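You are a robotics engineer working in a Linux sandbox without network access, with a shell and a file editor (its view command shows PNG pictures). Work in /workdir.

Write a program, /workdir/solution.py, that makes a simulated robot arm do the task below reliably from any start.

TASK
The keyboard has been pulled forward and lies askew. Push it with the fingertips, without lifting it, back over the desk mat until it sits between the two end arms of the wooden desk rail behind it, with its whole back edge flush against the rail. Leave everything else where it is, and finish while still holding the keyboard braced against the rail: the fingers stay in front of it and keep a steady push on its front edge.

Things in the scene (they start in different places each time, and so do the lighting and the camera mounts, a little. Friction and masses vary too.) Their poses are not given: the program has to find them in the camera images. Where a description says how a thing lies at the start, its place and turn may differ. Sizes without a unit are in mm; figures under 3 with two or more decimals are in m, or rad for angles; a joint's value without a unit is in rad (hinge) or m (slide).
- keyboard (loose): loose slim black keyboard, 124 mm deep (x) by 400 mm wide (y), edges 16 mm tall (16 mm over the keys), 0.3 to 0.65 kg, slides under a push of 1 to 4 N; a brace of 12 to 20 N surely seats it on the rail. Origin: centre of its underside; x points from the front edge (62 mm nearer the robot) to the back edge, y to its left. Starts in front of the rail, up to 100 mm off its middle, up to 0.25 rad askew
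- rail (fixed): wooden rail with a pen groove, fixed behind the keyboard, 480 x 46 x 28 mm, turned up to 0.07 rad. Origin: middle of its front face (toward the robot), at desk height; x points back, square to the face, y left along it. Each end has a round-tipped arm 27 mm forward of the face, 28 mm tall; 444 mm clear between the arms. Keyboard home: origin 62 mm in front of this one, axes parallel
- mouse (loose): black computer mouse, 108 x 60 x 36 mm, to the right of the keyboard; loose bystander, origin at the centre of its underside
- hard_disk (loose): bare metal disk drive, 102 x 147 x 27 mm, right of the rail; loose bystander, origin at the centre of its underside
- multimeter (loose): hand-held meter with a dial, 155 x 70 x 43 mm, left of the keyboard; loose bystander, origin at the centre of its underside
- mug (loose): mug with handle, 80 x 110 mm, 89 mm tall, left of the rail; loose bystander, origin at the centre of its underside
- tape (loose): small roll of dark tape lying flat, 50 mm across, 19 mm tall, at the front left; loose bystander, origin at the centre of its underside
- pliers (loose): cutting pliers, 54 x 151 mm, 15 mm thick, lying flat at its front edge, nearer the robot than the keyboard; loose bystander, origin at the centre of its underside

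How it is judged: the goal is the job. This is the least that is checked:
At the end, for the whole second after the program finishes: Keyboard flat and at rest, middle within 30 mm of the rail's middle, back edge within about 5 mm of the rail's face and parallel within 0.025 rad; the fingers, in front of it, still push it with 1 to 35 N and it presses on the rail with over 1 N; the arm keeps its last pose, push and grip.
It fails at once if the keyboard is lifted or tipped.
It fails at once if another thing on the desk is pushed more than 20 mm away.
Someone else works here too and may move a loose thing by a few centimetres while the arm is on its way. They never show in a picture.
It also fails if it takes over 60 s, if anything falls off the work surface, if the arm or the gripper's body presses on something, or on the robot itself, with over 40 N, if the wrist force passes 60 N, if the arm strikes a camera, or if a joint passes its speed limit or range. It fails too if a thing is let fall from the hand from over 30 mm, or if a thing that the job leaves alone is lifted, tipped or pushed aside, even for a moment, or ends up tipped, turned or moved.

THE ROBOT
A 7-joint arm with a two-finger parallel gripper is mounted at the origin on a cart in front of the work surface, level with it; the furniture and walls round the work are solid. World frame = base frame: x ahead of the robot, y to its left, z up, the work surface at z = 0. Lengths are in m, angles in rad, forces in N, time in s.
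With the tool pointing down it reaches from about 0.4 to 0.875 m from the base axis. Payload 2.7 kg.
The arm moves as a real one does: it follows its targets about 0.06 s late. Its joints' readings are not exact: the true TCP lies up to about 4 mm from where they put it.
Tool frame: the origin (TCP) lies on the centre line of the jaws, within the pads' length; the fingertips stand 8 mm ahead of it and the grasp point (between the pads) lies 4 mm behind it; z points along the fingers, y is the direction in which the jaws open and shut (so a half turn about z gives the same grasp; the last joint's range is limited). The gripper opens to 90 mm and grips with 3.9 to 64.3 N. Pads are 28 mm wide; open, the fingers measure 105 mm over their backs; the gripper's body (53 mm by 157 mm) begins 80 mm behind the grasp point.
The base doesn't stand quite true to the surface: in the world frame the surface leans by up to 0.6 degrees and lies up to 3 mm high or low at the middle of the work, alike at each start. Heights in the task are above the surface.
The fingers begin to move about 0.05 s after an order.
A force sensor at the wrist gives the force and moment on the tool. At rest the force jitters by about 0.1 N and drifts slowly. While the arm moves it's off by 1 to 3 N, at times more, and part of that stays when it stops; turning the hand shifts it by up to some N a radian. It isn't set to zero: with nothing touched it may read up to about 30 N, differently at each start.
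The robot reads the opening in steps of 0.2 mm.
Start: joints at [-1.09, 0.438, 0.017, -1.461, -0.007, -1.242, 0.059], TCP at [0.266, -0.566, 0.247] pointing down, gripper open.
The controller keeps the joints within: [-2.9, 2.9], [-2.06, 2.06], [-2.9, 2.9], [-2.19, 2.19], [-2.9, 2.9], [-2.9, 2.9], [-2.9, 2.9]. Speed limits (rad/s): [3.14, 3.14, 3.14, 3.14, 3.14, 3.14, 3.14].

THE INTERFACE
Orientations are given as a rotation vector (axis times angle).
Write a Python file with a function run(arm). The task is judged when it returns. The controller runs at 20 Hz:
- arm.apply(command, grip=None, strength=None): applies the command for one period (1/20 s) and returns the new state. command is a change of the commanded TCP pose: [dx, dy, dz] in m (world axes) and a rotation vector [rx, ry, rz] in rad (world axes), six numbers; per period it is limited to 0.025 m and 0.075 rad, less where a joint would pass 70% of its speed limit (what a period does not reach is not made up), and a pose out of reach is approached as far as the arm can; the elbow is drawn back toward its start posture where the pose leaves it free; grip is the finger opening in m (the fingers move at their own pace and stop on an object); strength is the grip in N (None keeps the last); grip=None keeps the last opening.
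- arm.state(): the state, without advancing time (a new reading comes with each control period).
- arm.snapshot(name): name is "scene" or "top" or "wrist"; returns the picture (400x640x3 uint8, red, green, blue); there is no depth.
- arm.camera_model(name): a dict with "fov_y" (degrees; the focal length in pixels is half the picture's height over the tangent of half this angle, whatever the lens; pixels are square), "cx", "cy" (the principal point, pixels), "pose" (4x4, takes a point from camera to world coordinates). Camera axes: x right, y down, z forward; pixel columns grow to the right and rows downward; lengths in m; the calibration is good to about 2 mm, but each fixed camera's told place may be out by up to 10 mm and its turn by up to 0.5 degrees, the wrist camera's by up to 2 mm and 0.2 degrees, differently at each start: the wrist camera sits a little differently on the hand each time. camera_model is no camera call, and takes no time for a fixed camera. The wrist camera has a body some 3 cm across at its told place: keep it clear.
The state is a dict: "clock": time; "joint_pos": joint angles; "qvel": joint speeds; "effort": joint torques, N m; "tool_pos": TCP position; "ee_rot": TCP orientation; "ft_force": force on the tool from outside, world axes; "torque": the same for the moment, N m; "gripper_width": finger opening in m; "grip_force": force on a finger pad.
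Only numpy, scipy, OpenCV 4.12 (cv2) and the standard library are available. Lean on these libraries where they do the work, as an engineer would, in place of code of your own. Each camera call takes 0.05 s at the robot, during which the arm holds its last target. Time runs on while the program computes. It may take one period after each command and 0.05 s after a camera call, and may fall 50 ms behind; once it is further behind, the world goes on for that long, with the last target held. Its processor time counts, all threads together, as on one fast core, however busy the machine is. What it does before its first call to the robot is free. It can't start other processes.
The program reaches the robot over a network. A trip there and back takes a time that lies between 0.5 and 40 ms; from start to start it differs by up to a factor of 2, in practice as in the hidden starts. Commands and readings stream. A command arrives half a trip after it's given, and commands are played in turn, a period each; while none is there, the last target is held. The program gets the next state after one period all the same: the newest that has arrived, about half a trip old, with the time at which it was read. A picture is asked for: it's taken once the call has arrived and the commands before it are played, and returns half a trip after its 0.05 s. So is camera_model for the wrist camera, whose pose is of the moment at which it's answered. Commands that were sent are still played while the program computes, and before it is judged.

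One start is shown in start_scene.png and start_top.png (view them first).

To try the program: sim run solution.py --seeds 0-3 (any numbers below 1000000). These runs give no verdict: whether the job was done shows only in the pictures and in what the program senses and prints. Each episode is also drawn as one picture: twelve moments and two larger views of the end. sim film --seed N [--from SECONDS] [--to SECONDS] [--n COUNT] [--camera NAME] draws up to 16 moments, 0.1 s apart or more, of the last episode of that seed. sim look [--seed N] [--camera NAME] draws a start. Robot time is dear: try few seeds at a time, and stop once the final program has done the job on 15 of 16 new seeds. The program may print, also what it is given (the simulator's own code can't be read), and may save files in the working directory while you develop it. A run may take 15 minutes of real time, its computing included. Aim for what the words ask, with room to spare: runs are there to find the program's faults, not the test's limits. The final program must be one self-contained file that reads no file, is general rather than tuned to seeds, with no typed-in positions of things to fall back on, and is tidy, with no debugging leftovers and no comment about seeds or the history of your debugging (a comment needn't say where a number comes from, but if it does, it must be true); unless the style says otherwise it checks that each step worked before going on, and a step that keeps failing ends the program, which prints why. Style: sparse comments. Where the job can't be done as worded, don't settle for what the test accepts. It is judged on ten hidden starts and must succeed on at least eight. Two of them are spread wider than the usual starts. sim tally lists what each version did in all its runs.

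View /workdir/start_scene.png

View /workdir/start_top.png

```bash
cd /workdir; ls -la; sim --help; sim run --help; sim look --help; nproc
```

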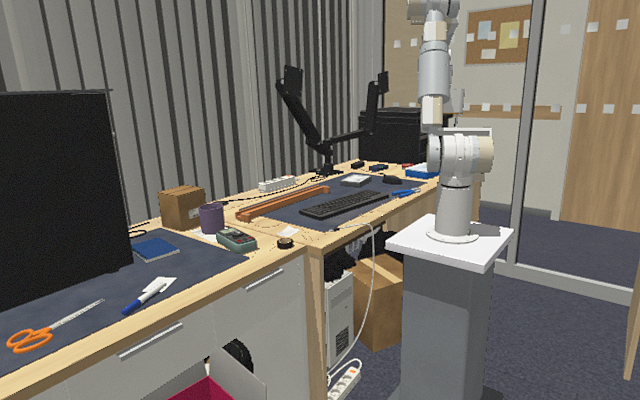

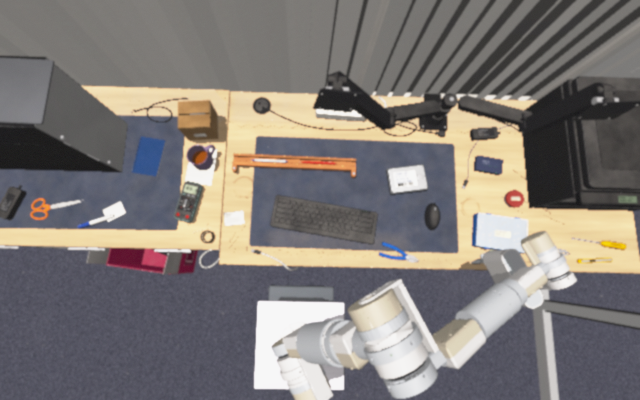

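```text
total 776
drwxr-xr-x  3 agent agent   4096 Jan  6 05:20 .
drwxr-xr-x 23 root  root    4096 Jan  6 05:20 ..
drwxr-xr-x  2 agent agent   4096 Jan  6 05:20 pics
-rw-r--r--  1 agent agent 447321 Jan  1  1970 start_scene.png
-rw-r--r--  1 agent agent 330953 Jan  1  1970 start_top.png
usage: sim [-h] {run,look,film,tally} ...

positional arguments:
  {run,look,film,tally}

options:
  -h, --help            show this help message and exit
usage: sim run [-h] [--seeds SEEDS] [--film] program

positional arguments:
  program

options:
  -h, --help     show this help message and exit
  --seeds SEEDS
  --film
usage: sim look [-h] [--seed SEED] [--camera CAMERA]

options:
  -h, --help       show this help message and exit
  --seed SEED
  --camera CAMERA
4
```

```bash
cd /workdir; mkdir -p d; cat > probe.py <<'E'
import numpy as np, cv2, pickle, time
def run(arm):
    s=arm.state(); print(s)
    out={'s':s}
    for n in ['scene','top','wrist']:
        out[n]=(arm.snapshot(n),arm.camera_model(n)); print(n,out[n][1])
    pickle.dump(out,open('d/p_%d.pkl'%(abs(out['top'][1]['pose'][0,3])*1e6),'wb'))
E
sim run probe.py --seeds 0; ls d pics; for s in 1 2 3 4 5 6; do sim look --seed $s --camera top; done; sim look --seed 0 --camera wrist; python3 -c "import cv2,scipy,matplotlib"
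```

```text
seed 0: ran (1.48 s)
  peaks (forces smoothed over 0.04 s; joint_speed as a share of its limit): {'wrist_N': 0.02, 'joint_speed': 0.0}
  printed:
    {'clock': 0.0, 'joint_pos': array([-1.08989201,  0.43925037,  0.0165699 , -1.4622444 , -0.00726773,
           -1.24180356,  0.05850454]), 'qvel': array([-0.00174568, -0.00043142, -0.00141256,  0.00012369,  0.00095523,
            0.00288197,  0.00040357]), 'effort': array([-2.46998326e-01, -3.63809708e+01, -1.14067980e+00,  1.53419541e+01,
           -5.66604308e-01, -1.06436514e-02,  4.39216001e-03]), 'tool_pos': array([ 0.26596669, -0.56514809,  0.24563232]), 'ee_rot': array([-2.65167669e+00,  1.68292868e+00,  2.12597803e-03]), 'ft_force': array([  9.48245847,  18.51700641, -31.03459384]), 'torque': array([ 0.57964261, -0.03528039,  0.15482946]), 'grip_force': 0.0, 'gripper_width': 0.08967}
    scene {'fov_y': 52.85438299832153, 'cx': 326.1836799961752, 'cy': 195.2184657107617, 'pose': array([[-0.80037752, -0.1410874 ,  0.58265785, -0.40353314],
           [-0.59853555,  0.24306408, -0.76333155,  1.1471148 ],
           [-0.03392673, -0.95969485, -0.27898885,  0.45594048],
           [ 0.        ,  0.        ,  0.        ,  1.        ]])}
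    top {'fov_y': 59.304401237150195, 'cx': 309.1240473547216, 'cy': 201.02235532931329, 'pose': array([[-2.52258549e-04, -9.81612559e-01,  1.90884048e-01,
             2.83279002e-01],
           [-9.99987022e-01,  1.21891012e-03,  4.94667952e-03,
            -1.70120048e-03],
           [-5.08839324e-03, -1.90880323e-01, -9.81600128e-01,
             1.32819123e+00],
           [ 0.00000000e+00,  0.00000000e+00,  0.00000000e+00,
             1.00000000e+00]])}
    wrist {'fov_y': 55.011031541201234, 'cx': 319.6121301447089, 'cy': 199.51441830347142, 'pose': array([[-9.04453498e-01, -4.09860349e-01, -1.18230131e-01,
             3.16344835e-01],
           [-4.26571816e-01,  8.68631575e-01,  2.52023159e-01,
            -6.32568423e-01],
           [-5.95875224e-04,  2.78376869e-01, -9.60471740e-01,
             4.18505843e-01],
           [ 0.00000000e+00,  0.00000000e+00,  0.00000000e+00,
             1.00000000e+00]])}
1 run
d:
p_283279.pkl

pics:
picture: /workdir/pics/look_1.png
picture: /workdir/pics/look_2.png
picture: /workdir/pics/look_3.png
picture: /workdir/pics/look_4.png
picture: /workdir/pics/look_5.png
picture: /workdir/pics/look_6.png
picture: /workdir/pics/look_7.png
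Traceback (most recent call last):
  File "<string>", line 1, in <module>
    import cv2,scipy,matplotlib
ModuleNotFoundError: No module named 'matplotlib'
```

```bash
cd /workdir; python3 -c "
import cv2,numpy as np
I=[cv2.imread(f'pics/look_{i}.png') for i in range(1,7)];print(I[0].shape)
I=[cv2.resize(i[80:290,150:500],None,fx=2.4,fy=2.4,interpolation=cv2.INTER_CUBIC) for i in I]
cv2.imwrite('d/m.png',np.vstack([np.hstack(I[i:i+2]) for i in (0,2,4)]))"
```

View /workdir/d/m.png

View /workdir/pics/look_7.png

```text
(400, 640, 3)
```

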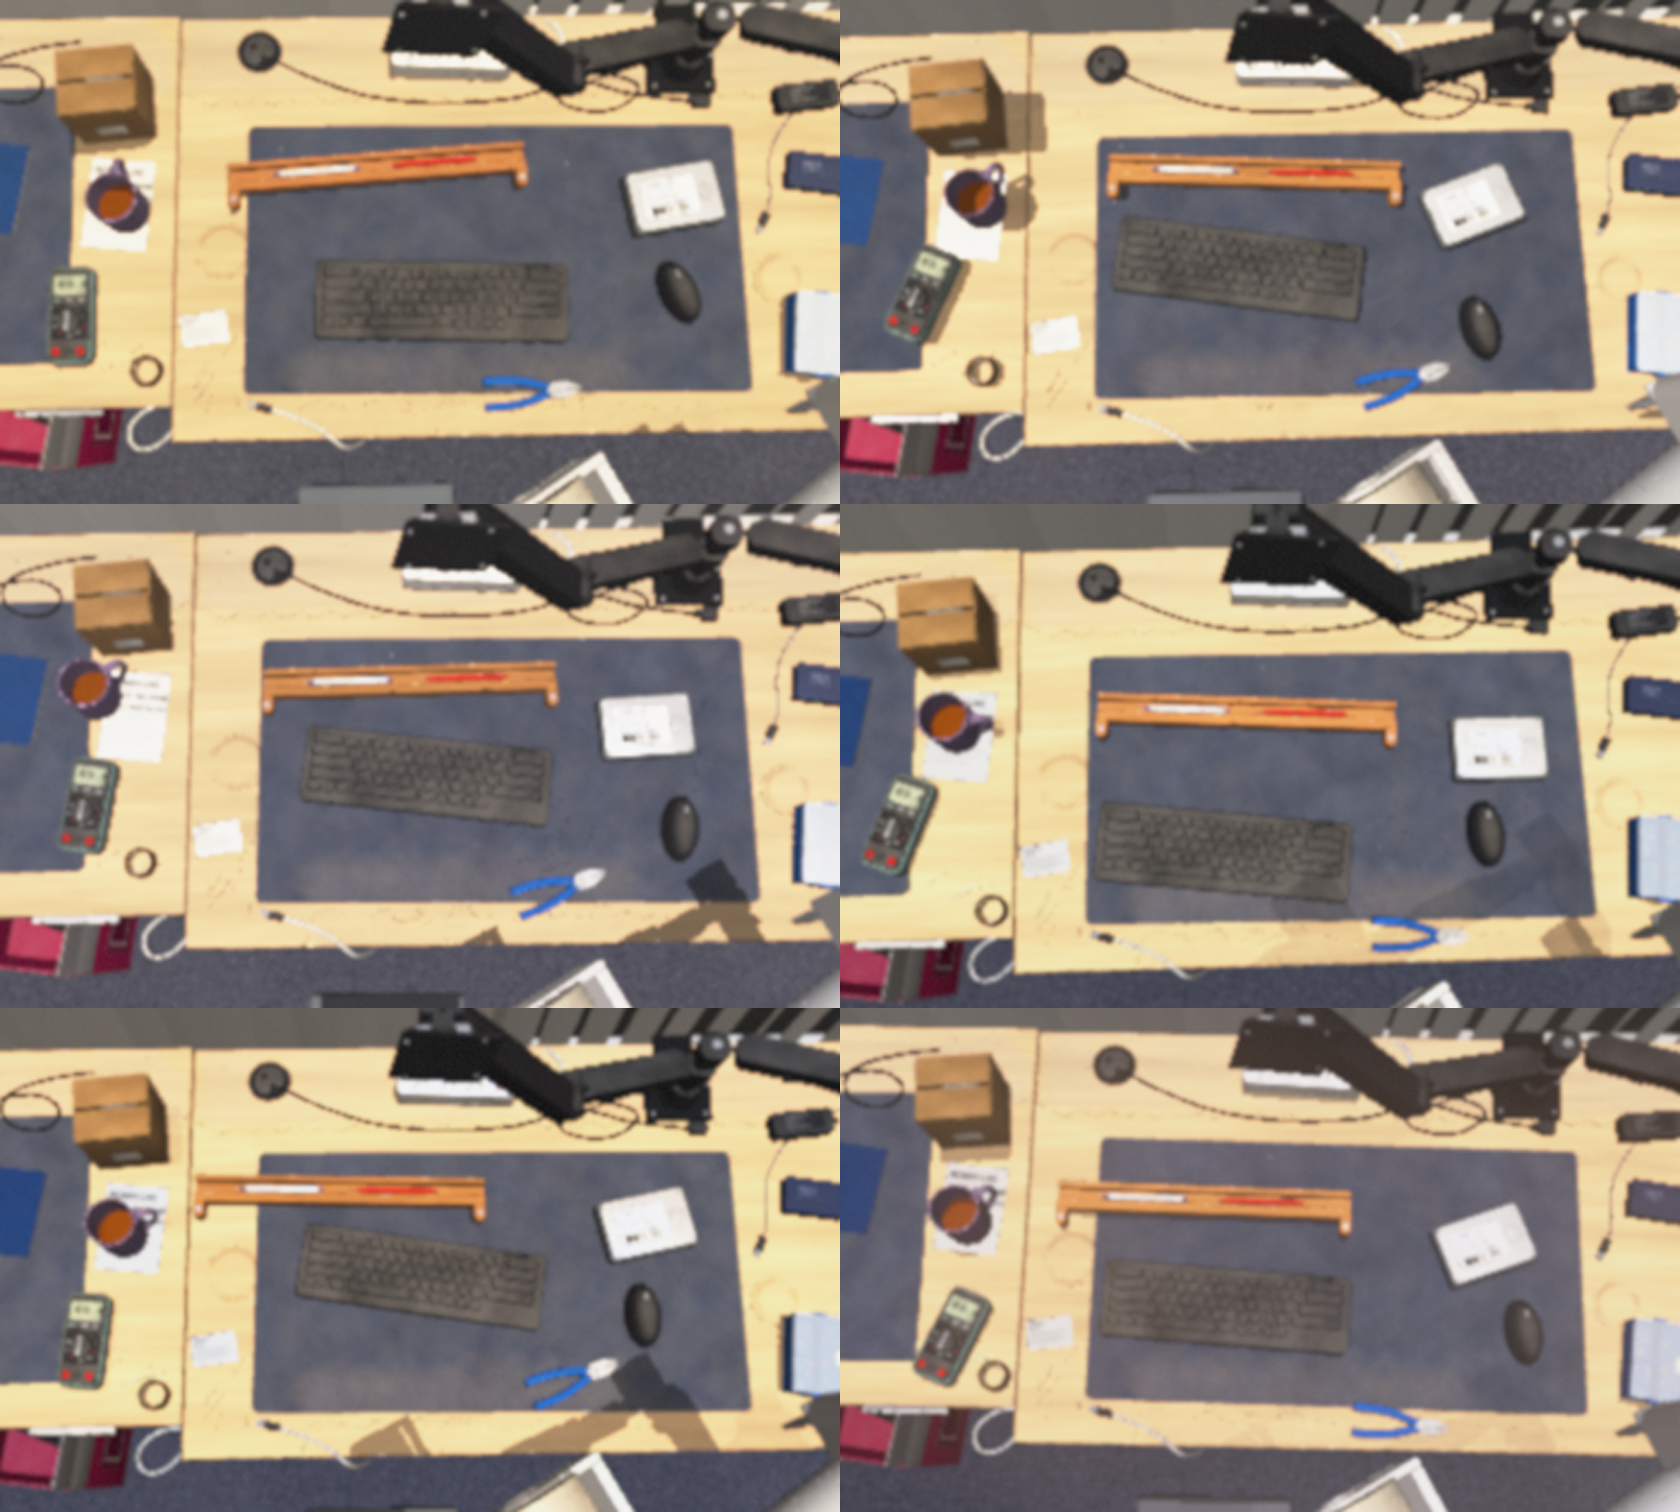

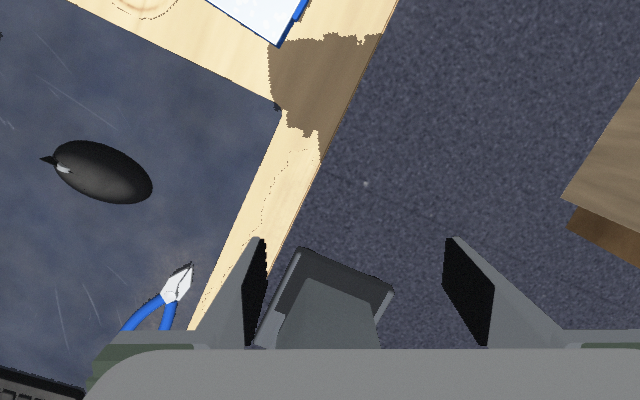

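```bash
cd /workdir; cat > probe.py <<'E'
import numpy as np, cv2, pickle, time
from scipy.spatial.transform import Rotation as R
def run(arm):
    log=[];pics=[]
    def ap(c,**k):
        s=arm.apply(c,**k);log.append((np.array(c),s));return s
    def snap(ns=('wrist','top')):
        for n in ns: pics.append((n,arm.snapshot(n),arm.camera_model(n),arm.state()))
    def go(p,yaw=0,v=0.25):
        Rt=R.from_euler('z',yaw)*R.from_rotvec([0,np.pi,0])
        s=arm.state();d=np.array(p)-s['tool_pos'];r=(Rt*R.from_rotvec(s['ee_rot']).inv()).as_rotvec()
        n=int(max(np.linalg.norm(d)/v,np.linalg.norm(r)/0.8)*20*1.5)+3
        u=np.diff((1-np.cos(np.linspace(0,np.pi,n+1)))/2)
        for k in u: ap(np.r_[d,r]*k)
        for k in range(6): s=ap(np.zeros(6))
        print(np.round(p,3),s['clock'],s['tool_pos'].round(4),(Rt*R.from_rotvec(s['ee_rot']).inv()).as_rotvec().round(3),s['joint_pos'].round(2),s['ft_force'].round(1))
    print(R.from_rotvec(arm.state()['ee_rot']).as_matrix())
    snap(('top','scene'))
    go([.56,0,.28]);snap()
    go([.45,0,.15]);snap(('wrist','top','scene'))
    go([.40,0.05,.05]);snap()
    go([.36,0.05,.05],v=.08);snap()
    go([.32,0.05,.05],v=.08);snap(('wrist','top','scene'))
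    pickle.dump((log,pics),open('d/e0.pkl','wb'))
E
sim run probe.py --seeds 0; python3 -c "
import pickle,cv2,numpy as np
l,p=pickle.load(open('d/e0.pkl','rb'))
I=[x[1][...,::-1] for x in p[2:]]
cv2.imwrite('d/m.png',np.vstack([np.hstack(I[i:i+3]) for i in range(0,12,3)]))"
```

View /workdir/d/m.png

```text
seed 0: ran (11.38 s)
  peaks (forces smoothed over 0.04 s; joint_speed as a share of its limit): {'wrist_N': 1.48, 'joint_speed': 0.72}
  printed:
    [[ 4.25718689e-01 -9.04855345e-01 -6.34556114e-04]
     [-9.04854060e-01 -4.25719156e-01  1.52669304e-03]
     [-1.65157905e-03 -7.57610826e-05 -9.99998633e-01]]
    [0.56 0.   0.28] 4.3667 [ 0.5595 -0.0007  0.2812] [-0.001 -0.    -0.003] [ 0.59  0.53 -0.8  -1.46  0.38 -1.32  2.89] [  9.8  17.4 -31.4]
    [0.45 0.   0.15] 5.9417 [ 0.4503 -0.0027  0.1507] [0.002 0.001 0.005] [ 0.72  0.48 -0.83 -1.89  0.43 -0.96  2.84] [ 10.1  17.4 -31.2]
    [0.4  0.05 0.05] 7.2833 [0.399  0.0517 0.0495] [-0.002 -0.001 -0.003] [ 0.78  0.56 -0.72 -2.08  0.57 -0.71  2.82] [ 10.2  17.6 -31. ]
    [0.36 0.05 0.05] 8.5667 [0.3605 0.0495 0.0503] [0.001 0.001 0.001] [ 0.86  0.52 -0.77 -2.17  0.59 -0.67  2.82] [ 10.   17.4 -30.9]
    [0.32 0.05 0.05] 9.8917 [0.3245 0.0495 0.0516] [ 0.004  0.007 -0.004] [ 1.13  0.97 -1.32 -2.18  1.16 -1.05  2.27] [  9.8  17.2 -30.9]
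seed 0 drawn, picture: /workdir/pics/film_2_0.png
1 run
```

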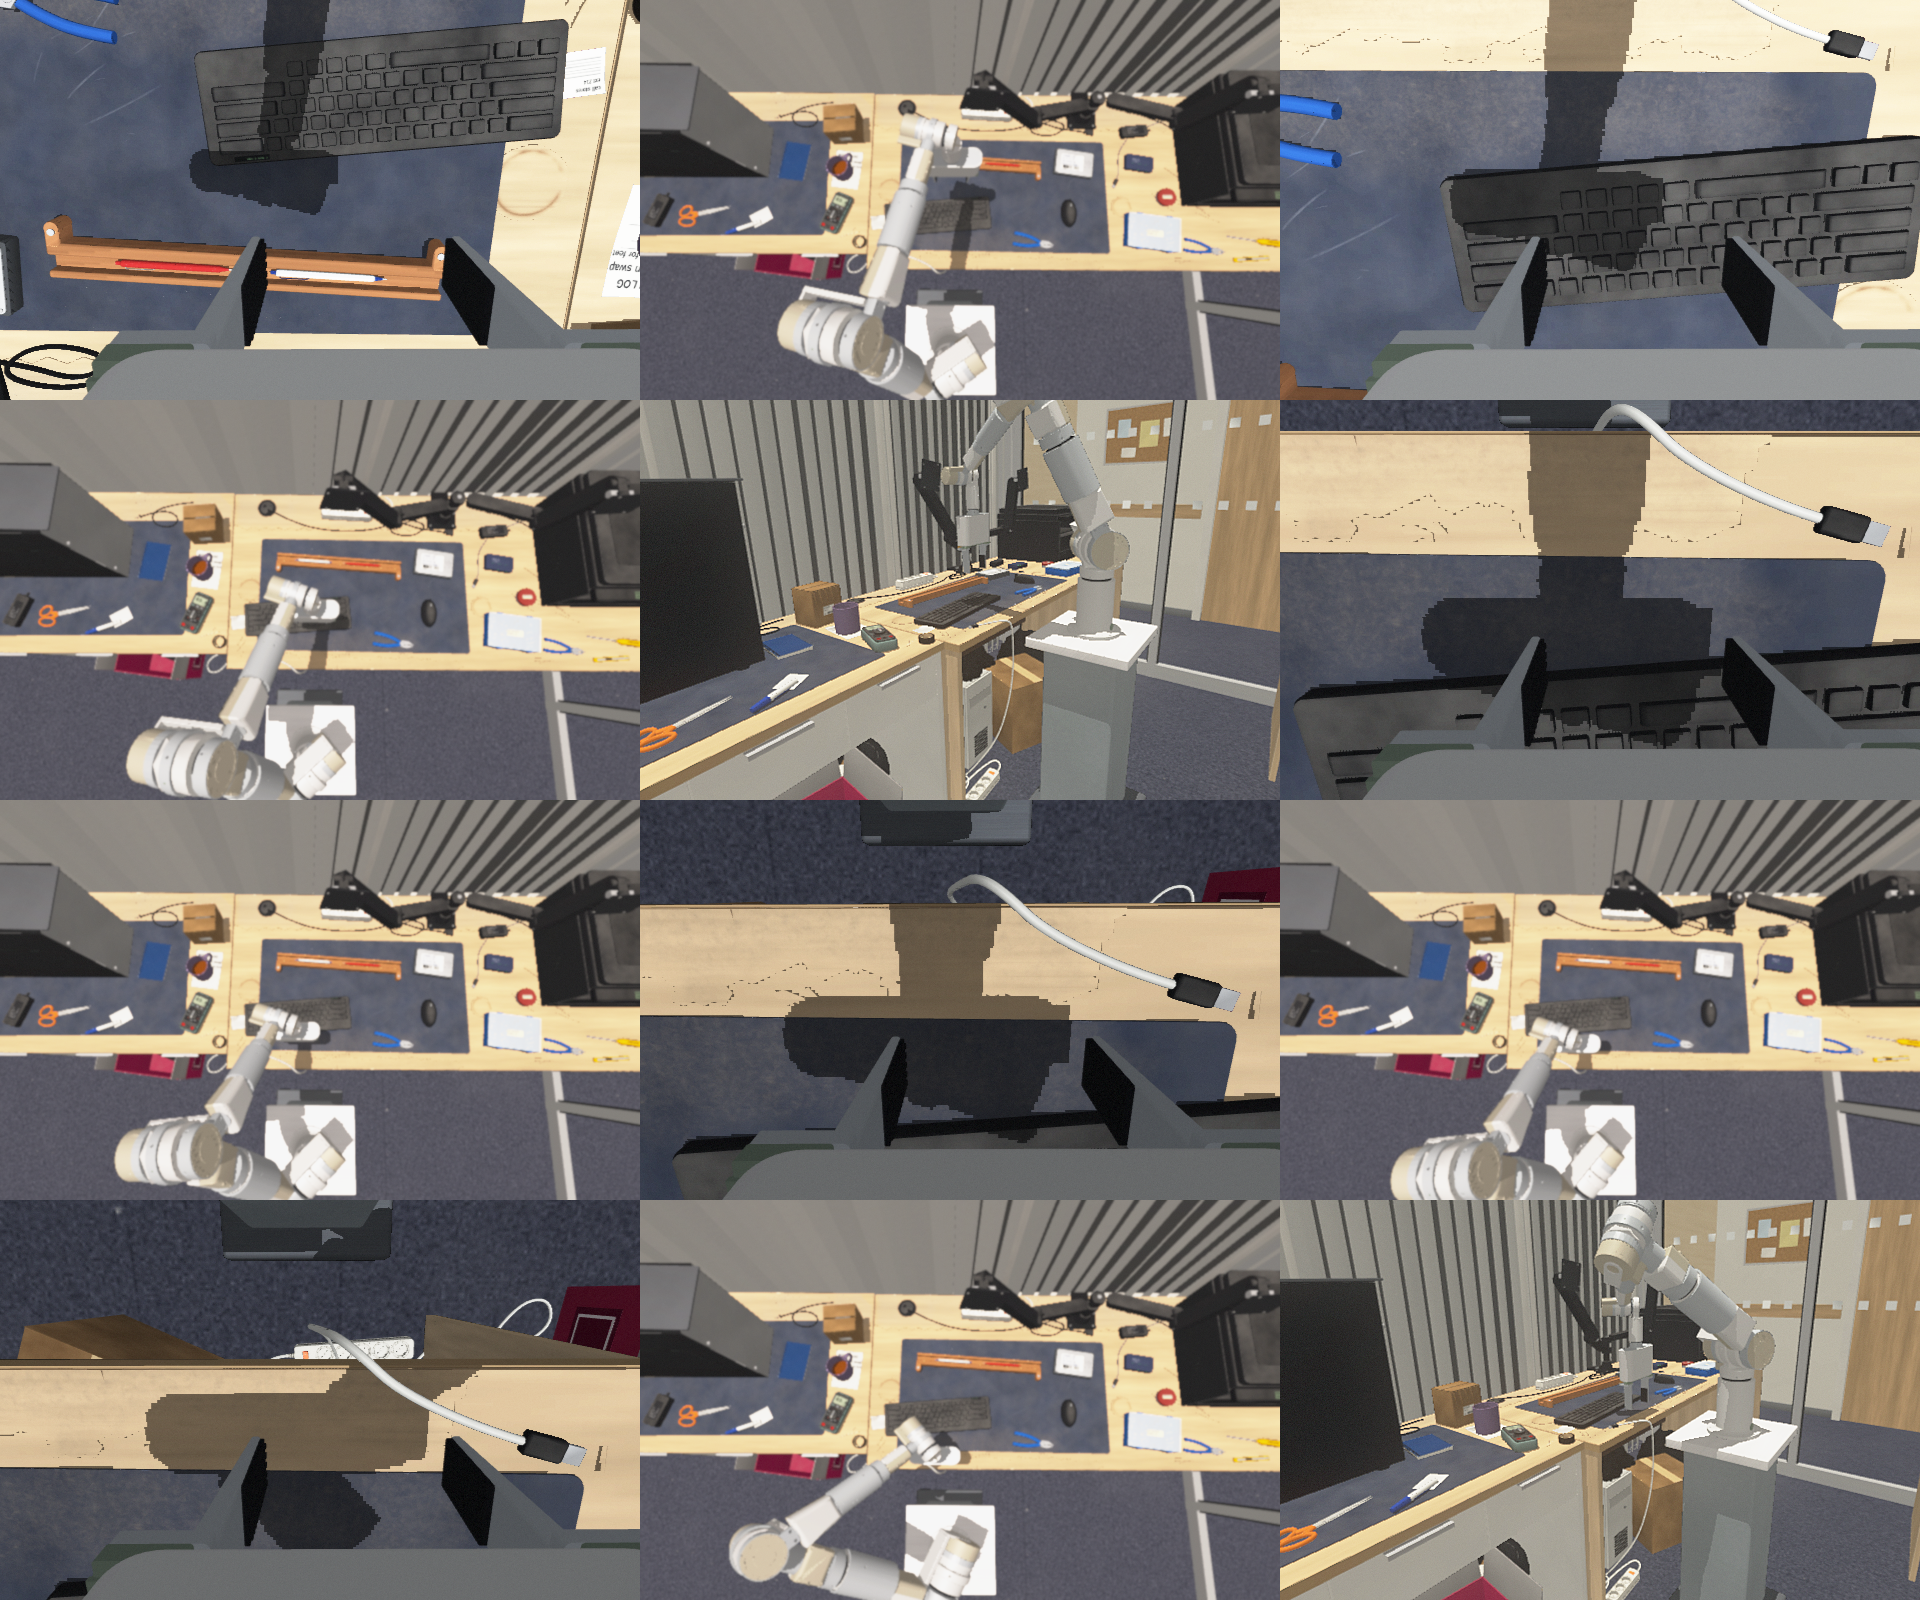

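```bash
cd /workdir; cat > fk.py <<'E'
import pickle,numpy as np
from scipy.spatial.transform import Rotation as R
from scipy.optimize import least_squares
l,p=pickle.load(open('d/e0.pkl','rb'))
Q=np.array([s['joint_pos'] for c,s in l]);P=np.array([s['tool_pos'] for c,s in l]);O=R.from_rotvec([s['ee_rot'] for c,s in l])
import itertools
best=[]
for sg in itertools.product([1,-1],repeat=7):
    r=R.identity(len(Q))
    for i,a in enumerate('zyzyzyz'): r=r*R.from_euler(a,sg[i]*Q[:,i])
    e=r.inv()*O; m=e.mean(); best.append(((e*m.inv()).magnitude().max(),sg,m.as_rotvec()))
best.sort(key=lambda b:b[0]);print(best[:3])
sg=best[0][1];r=R.identity(len(Q));A=[]
for i,a in enumerate('zyzyzyz'):
    r=r*R.from_euler(a,sg[i]*Q[:,i]);A.append(r.as_matrix())
A=np.concatenate(A,2).reshape(-1,21)
x=np.linalg.lstsq(A,P.ravel(),rcond=1e-5)[0];print(x.reshape(7,3).round(4),np.abs(A@x-P.ravel()).max())
C=np.cumsum([c[:3] for c,s in l],0)+P[0]
for i in list(range(0,len(l),6)): print(i,l[i][1]['clock'],((P[i]-C[i])*1e3).round(1),l[i][1]['ft_force'].round(1))
E
python3 fk.py; for s in $(seq 7 30); do sim look --seed $s --camera top >/dev/null; done; ls pics;  python3 -c "
import cv2,numpy as np,glob
f=sorted(glob.glob('pics/look_*'),key=lambda s:int(s[10:-4]))[-24:]
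I=[cv2.resize(cv2.imread(i)[120:280,160:480],None,fx=1.5,fy=1.5,interpolation=cv2.INTER_CUBIC) for i in f]
cv2.imwrite('d/m.png',np.vstack([np.hstack(I[i:i+4]) for i in range(0,24,4)]))"
```

View /workdir/d/m.png

```text
[(np.float64(1.1111048030091588e-15), (1, 1, 1, -1, 1, -1, 1), array([4.40948702e-17, 0.00000000e+00, 3.14159265e+00])), (np.float64(0.02989370651741845), (1, -1, 1, 1, 1, 1, 1), array([ 5.05460850e-03, -2.81226125e-04,  3.14158857e+00])), (np.float64(0.8593492909482789), (1, 1, 1, 1, -1, -1, -1), array([ 3.05169213, -0.27991075,  0.63302204]))]
[[-0.      0.0353  0.2588]
 [ 0.      0.0354  0.2497]
 [-0.     -0.0299  0.2497]
 [-0.     -0.0299  0.2171]
 [ 0.     -0.0219  0.2171]
 [-0.     -0.0218  0.1618]
 [-0.     -0.      0.1618]] 5.551115123125783e-16
0 0.1667 [-0.1 -0.2 -0. ] [  9.6  18.5 -31. ]
6 0.4667 [-0.4 -5.6  2.4] [  9.3  18.2 -31.2]
12 0.7667 [-2.4 -7.2  1.6] [  8.2  18.  -30.2]
18 1.0667 [-3.6 -9.7  1.6] [  9.2  19.3 -31.1]
24 1.3667 [ -4.6 -11.6   1.5] [  9.4  19.8 -31.8]
30 1.6667 [ -5.2 -12.8   1.6] [ 10.3  17.6 -31. ]
36 1.9667 [ -6.7 -14.1   1.6] [ 10.8  17.4 -31.3]
42 2.2667 [ -6.5 -15.9   1.6] [  9.8  18.4 -30.4]
48 2.5667 [ -8.  -14.4  -0.4] [ 10.2  17.5 -30.7]
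54 2.8667 [ -8.2 -12.9   2.9] [ 10.1  17.  -30.8]
60 3.1667 [ -6.9 -11.2   3.1] [  9.5  17.5 -31.7]
66 3.4667 [-4.6 -6.   3.2] [  9.7  17.3 -30.9]
72 3.7667 [-3.1 -3.2  2.3] [ 10.1  17.3 -30.9]
78 4.0667 [-1.4 -1.4  2.3] [  9.9  17.7 -30.6]
84 4.3667 [-0.5 -0.7  1.2] [  9.8  17.4 -31.4]
90 4.7917 [ 7.4 -1.3  6.6] [ 10.   17.2 -31.3]
96 5.0917 [ 9.5 -1.2  9.2] [  9.6  17.5 -31.9]
102 5.3917 [ 5.9 -1.4  6.1] [  9.4  18.  -32. ]
108 5.6917 [-0.7 -3.3  0.3] [  9.7  17.2 -31.3]
114 6.1833 [ 0.6 -2.2  2. ] [ 10.1  17.2 -30.8]
120 6.4833 [ 5.9 -5.5 13.2] [  9.4  16.7 -30.6]
126 6.7833 [ 3.9 -3.8 10.8] [  9.4  17.1 -31.6]
132 7.0833 [-0.6 -0.1  1.3] [ 10.2  17.2 -31.1]
138 7.5167 [ 0.3 -0.4  0.4] [ 10.2  17.3 -31.1]
144 7.8167 [ 2.8  0.2 -2. ] [ 10.3  17.7 -31.3]
150 8.1167 [ 1.6 -0.6  0.4] [  9.6  17.6 -30.8]
156 8.4167 [-0.5 -1.   0.8] [ 10.   17.4 -30.9]
162 8.8417 [ 2.1 -0.6  0.9] [ 10.4  17.5 -31. ]
168 9.1417 [7.5 1.  3. ] [ 10.8  17.5 -30.5]
174 9.4417 [7.4 1.8 3.3] [  9.7  17.8 -30.4]
180 9.7417 [ 4.4 -2.   2.3] [  9.8  17.4 -31.2]
film_2_0.png
look_1.png
look_10.png
look_11.png
look_12.png
look_13.png
look_14.png
look_15.png
look_16.png
look_17.png
look_18.png
look_19.png
look_2.png
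look_20.png
look_21.png
look_22.png
look_23.png
look_24.png
look_25.png
look_26.png
look_27.png
look_28.png
look_29.png
look_3.png
look_30.png
look_31.png
look_4.png
look_5.png
look_6.png
look_7.png
look_8.png
look_9.png
```

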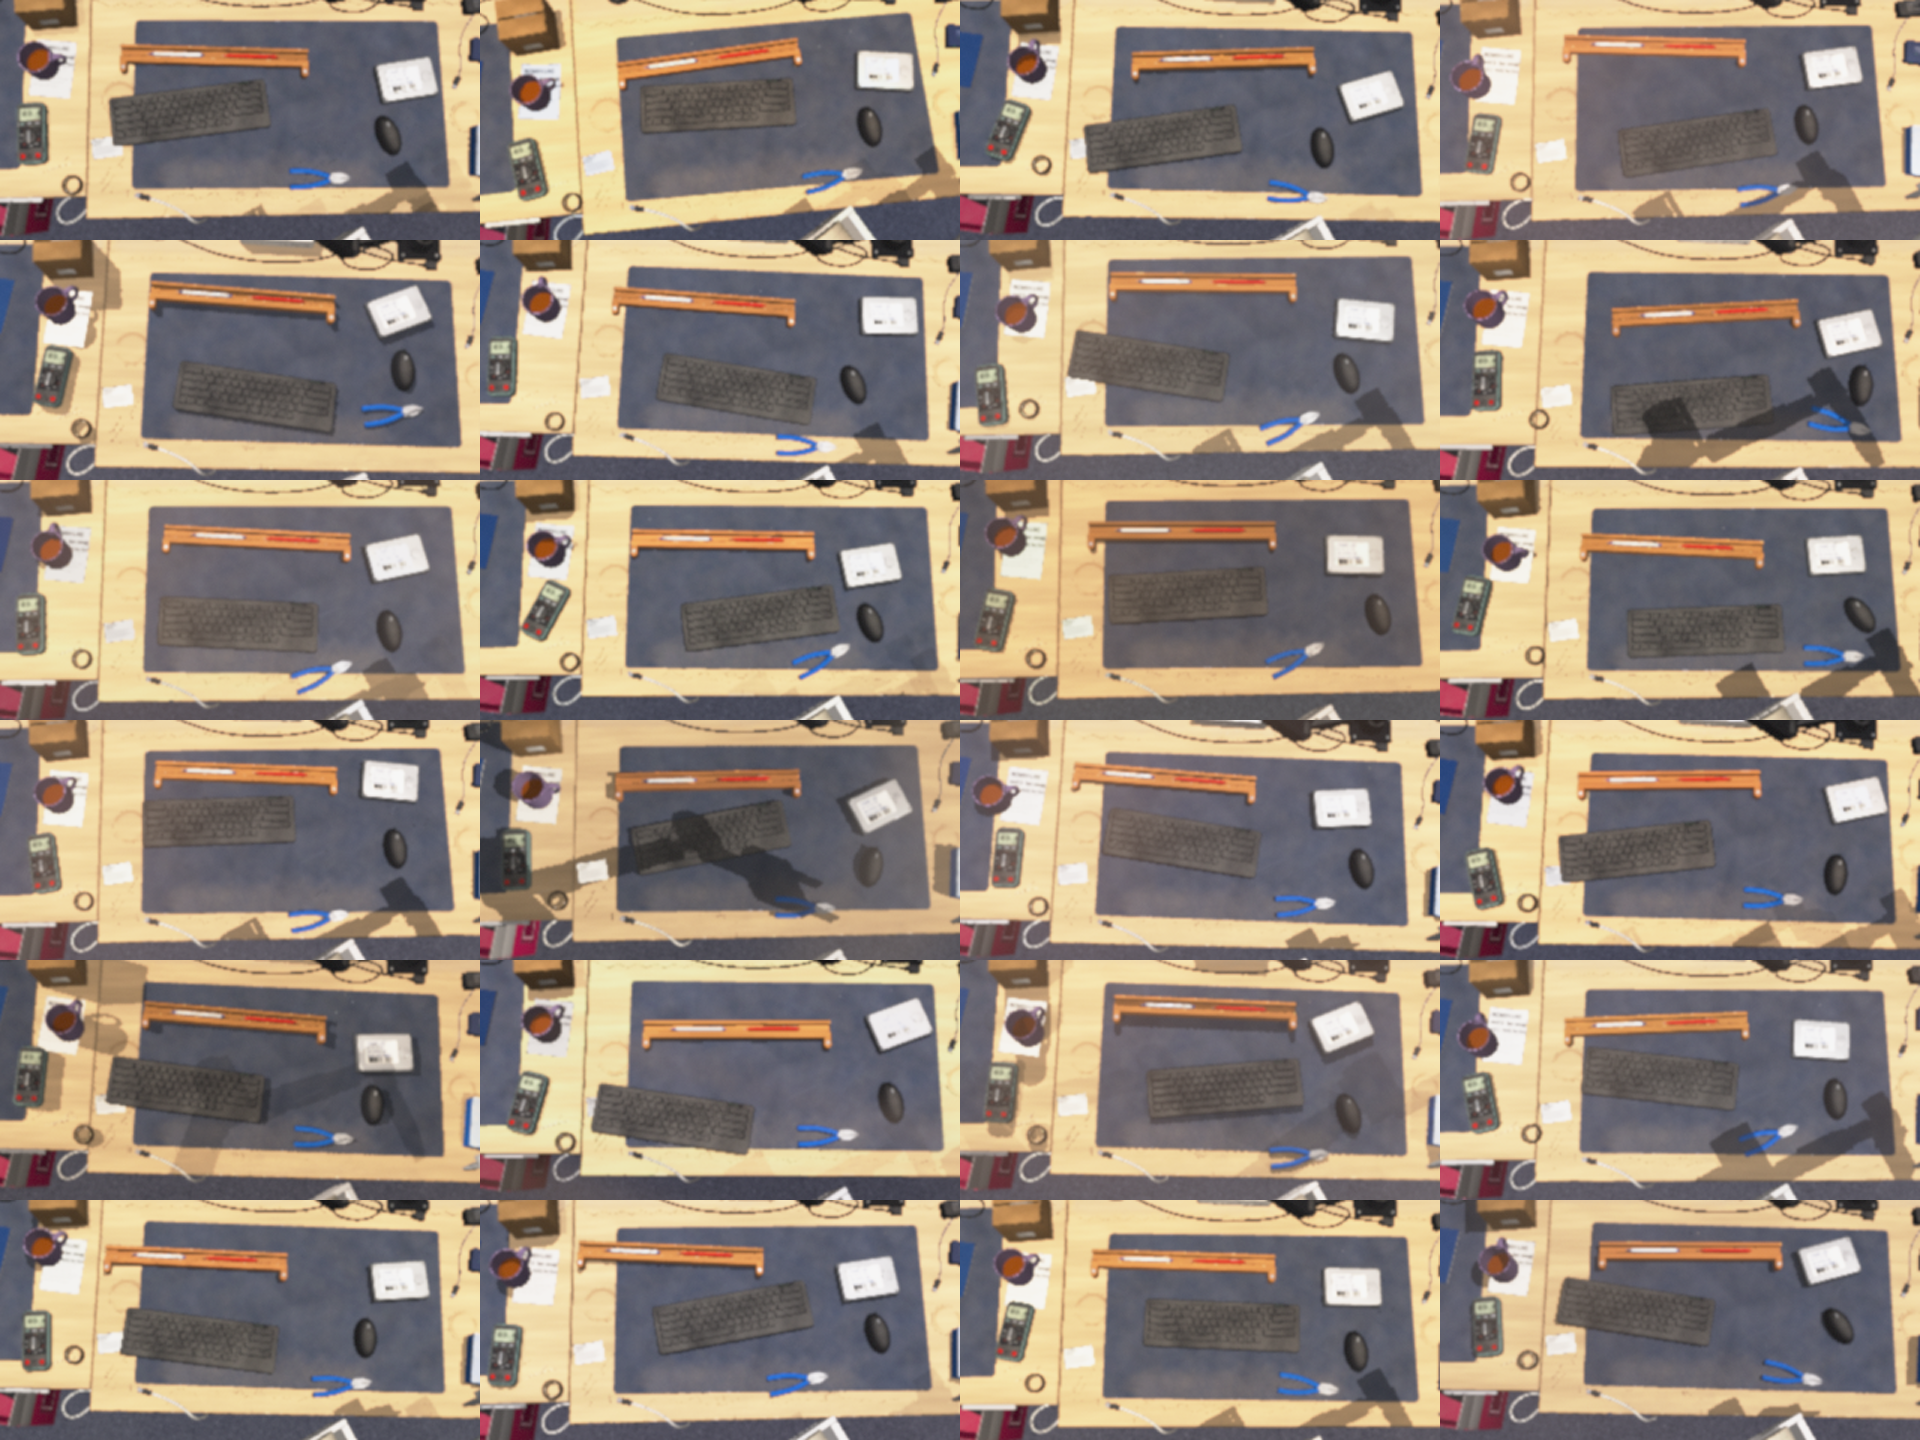

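```bash
cd /workdir; cat > core.py <<'E'
import cv2
import numpy as np
from scipy.spatial.transform import Rotation
cv2.setNumThreads(1)
X0,Y0,CELL=0.22,-0.62,0.002
SHAPE=(290,620)
def project(cam,pts,h=400):
    f=h/2/np.tan(np.radians(cam['fov_y'])/2);T=np.asarray(cam['pose'])
    q=(pts-T[:3,3])@T[:3,:3]
    return q[...,:2]/q[...,2:]*f+[cam['cx'],cam['cy']]
def plan_view(img,cam,z):
    c=np.float32([[0,0],[SHAPE[1],0],[0,SHAPE[0]],[SHAPE[1],SHAPE[0]]])
    p=np.c_[X0+c[:,1]*CELL,Y0+c[:,0]*CELL,np.full(4,z)]
    H=cv2.getPerspectiveTransform(c,project(cam,p).astype(np.float32))
    return cv2.warpPerspective(img,H,SHAPE[::-1],flags=cv2.INTER_LINEAR|cv2.WARP_INVERSE_MAP)
def rail_rough(img,cam):
    v=plan_view(img,cam,.028);hsv=cv2.cvtColor(v,cv2.COLOR_RGB2HSV)
    m=cv2.inRange(hsv,(5,120,50),(17,255,255));m=cv2.morphologyEx(m,cv2.MORPH_CLOSE,np.ones((5,5)))
    cs=cv2.findContours(m,cv2.RETR_EXTERNAL,cv2.CHAIN_APPROX_SIMPLE)[0]
    r=min((cv2.minAreaRect(c) for c in cs),key=lambda r:abs(max(r[1])*CELL-.48)+abs(min(r[1])*CELL-.073))
    print(r)
    return X0+r[0][1]*CELL-.01,Y0+r[0][0]*CELL
E
cat core.py > probe.py; cat >> probe.py <<'E'
import pickle
R=Rotation
def run(arm):
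    log=[];pics=[]
    def ap(c,**k):
        s=arm.apply(c,**k);log.append((np.array(c),s));return s
    def snap(ns=('wrist','top')):
        for n in ns: pics.append((n,arm.snapshot(n),arm.camera_model(n),arm.state()))
    def go(p,yaw=0,v=0.35,tilt=0):
        Rt=R.from_euler('y',tilt)*R.from_euler('z',yaw)*R.from_rotvec([np.pi,0,0])
        s=arm.state();d=np.array(p)-s['tool_pos'];r=(Rt*R.from_rotvec(s['ee_rot']).inv()).as_rotvec()
        n=int(max(np.linalg.norm(d)/v,np.linalg.norm(r)/0.8)*20*1.5)+3
        u=np.diff((1-np.cos(np.linspace(0,np.pi,n+1)))/2)
        for k in u: ap(np.r_[d,r]*k)
        for k in range(6): s=ap(np.zeros(6))
        print(np.round(p,3),s['clock'],s['tool_pos'].round(4),(Rt*R.from_rotvec(s['ee_rot']).inv()).as_rotvec().round(3),s['joint_pos'].round(2),s['ft_force'].round(1))
    snap(('top',))
    x,y=rail_rough(*pics[0][1:3])
    go([x-.12,y-.03,.32]);snap()
    pickle.dump((log,pics),open('d/v_%d.pkl'%(time.time()*10%1e7),'wb'))
import time
E
sim run probe.py --seeds 10,14,16,17,20,23,24,28 | grep -v drawn; ls d; python3 -c "
import pickle,cv2,glob,numpy as np
I=[pickle.load(open(f,'rb'))[1][1][1][...,::-1] for f in sorted(glob.glob('d/v_*'))]
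I+=[I[0]*0]
cv2.imwrite('d/m.png',np.vstack([np.hstack(I[i:i+3]) for i in range(0,9,3)]))"
```

View /workdir/d/m.png

```text
seed 10: ran (4.58 s)
  peaks (forces smoothed over 0.04 s; joint_speed as a share of its limit): {'wrist_N': 0.79, 'joint_speed': 0.15}
  printed:
    ((307.33294677734375, 244.64601135253906), (237.78009033203125, 37.41631317138672), 3.0393996238708496)
    [ 0.579 -0.035  0.32 ] 3.1583 [ 0.5795 -0.0366  0.321 ] [ 0.003  0.002 -0.001] [-0.22  0.28  0.28 -1.51 -0.08 -1.36  0.07] [ 6.  31.6 18.6]
seed 14: ran (4.09 s)
  peaks (forces smoothed over 0.04 s; joint_speed as a share of its limit): {'wrist_N': 0.88, 'joint_speed': 0.14}
  printed:
    ((259.0115051269531, 216.21620178222656), (36.59446334838867, 238.40750122070312), 86.96060180664062)
    [ 0.522 -0.132  0.32 ] 2.6583 [ 0.5225 -0.1335  0.321 ] [ 0.005  0.001 -0.002] [-0.39  0.2   0.25 -1.61 -0.06 -1.33 -0.14] [11.9  8.8 -5.4]
seed 16: ran (4.28 s)
  peaks (forces smoothed over 0.04 s; joint_speed as a share of its limit): {'wrist_N': 0.86, 'joint_speed': 0.15}
  printed:
    ((281.451416015625, 221.75686645507812), (239.17433166503906, 37.5800666809082), 1.0095127820968628)
    [ 0.534 -0.087  0.32 ] 2.8583 [ 0.5336 -0.0887  0.321 ] [ 0.005  0.001 -0.002] [-0.32  0.2   0.26 -1.61 -0.06 -1.34 -0.05] [10.8 -3.1 11.5]
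seed 17: ran (4.54 s)
  peaks (forces smoothed over 0.04 s; joint_speed as a share of its limit): {'wrist_N': 0.79, 'joint_speed': 0.15}
  printed:
    ((312.0, 228.0), (38.0, 238.0), 90.0)
    [ 0.546 -0.026  0.32 ] 3.1083 [ 0.5462 -0.0276  0.321 ] [ 0.004  0.002 -0.001] [-0.21  0.21  0.28 -1.6  -0.06 -1.34  0.07] [24.3  3.8 -8.1]
seed 20: ran (4.34 s)
  peaks (forces smoothed over 0.04 s; joint_speed as a share of its limit): {'wrist_N': 0.86, 'joint_speed': 0.15}
  printed:
    ((288.0292053222656, 224.82870483398438), (37.67399215698242, 240.0521697998047), 89.4974136352539)
    [ 0.54  -0.074  0.32 ] 2.9083 [ 0.5398 -0.0755  0.321 ] [ 0.005  0.002 -0.002] [-0.29  0.21  0.26 -1.6  -0.06 -1.34 -0.02] [20.  -4.6  4.5]
seed 23: ran (4.28 s)
  peaks (forces smoothed over 0.04 s; joint_speed as a share of its limit): {'wrist_N': 0.88, 'joint_speed': 0.15}
  printed:
    ((281.1907653808594, 227.68002319335938), (239.666748046875, 36.71728515625), 3.7805685997009277)
    [ 0.545 -0.088  0.32 ] 2.8583 [ 0.5455 -0.0891  0.321 ] [ 0.004  0.002 -0.002] [-0.31  0.22  0.26 -1.58 -0.06 -1.34 -0.04] [-25.6  16.2  -2.7]
seed 24: ran (4.18 s)
  peaks (forces smoothed over 0.04 s; joint_speed as a share of its limit): {'wrist_N': 0.85, 'joint_speed': 0.15}
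  printed:
    ((277.0, 203.0), (36.0, 236.0), 90.0)
    [ 0.496 -0.096  0.32 ] 2.7583 [ 0.4961 -0.0969  0.3209] [ 0.003  0.001 -0.002] [-0.34  0.13  0.25 -1.69 -0.04 -1.32 -0.09] [-3.9 -4.3  7.9]
seed 28: ran (4.84 s)
  peaks (forces smoothed over 0.04 s; joint_speed as a share of its limit): {'wrist_N': 0.74, 'joint_speed': 0.16}
  printed:
    ((343.919677734375, 239.99893188476562), (238.2465057373047, 37.07703399658203), 0.7673084139823914)
    [0.57  0.038 0.32 ] 3.4083 [0.5703 0.0364 0.3211] [ 0.004  0.002 -0.001] [-0.1   0.26  0.29 -1.54 -0.08 -1.35  0.2 ] [-17.3  10.   28.8]
8 run
e0.pkl
m.png
p_283279.pkl
v_2132296.pkl
v_2132310.pkl
v_2132311.pkl
v_2132364.pkl
v_2132384.pkl
v_2132385.pkl
v_2132389.pkl
Traceback (most recent call last):
  File "<string>", line 5, in <module>
    cv2.imwrite('d/m.png',np.vstack([np.hstack(I[i:i+3]) for i in range(0,9,3)]))
                          ~~~~~~~~~^^^^^^^^^^^^^^^^^^^^^^^^^^^^^^^^^^^^^^^^^^^^^
ValueError: all the input array dimensions except for the concatenation axis must match exactly, but along dimension 1, the array at index 0 has size 1920 and the array at index 2 has size 1280
```

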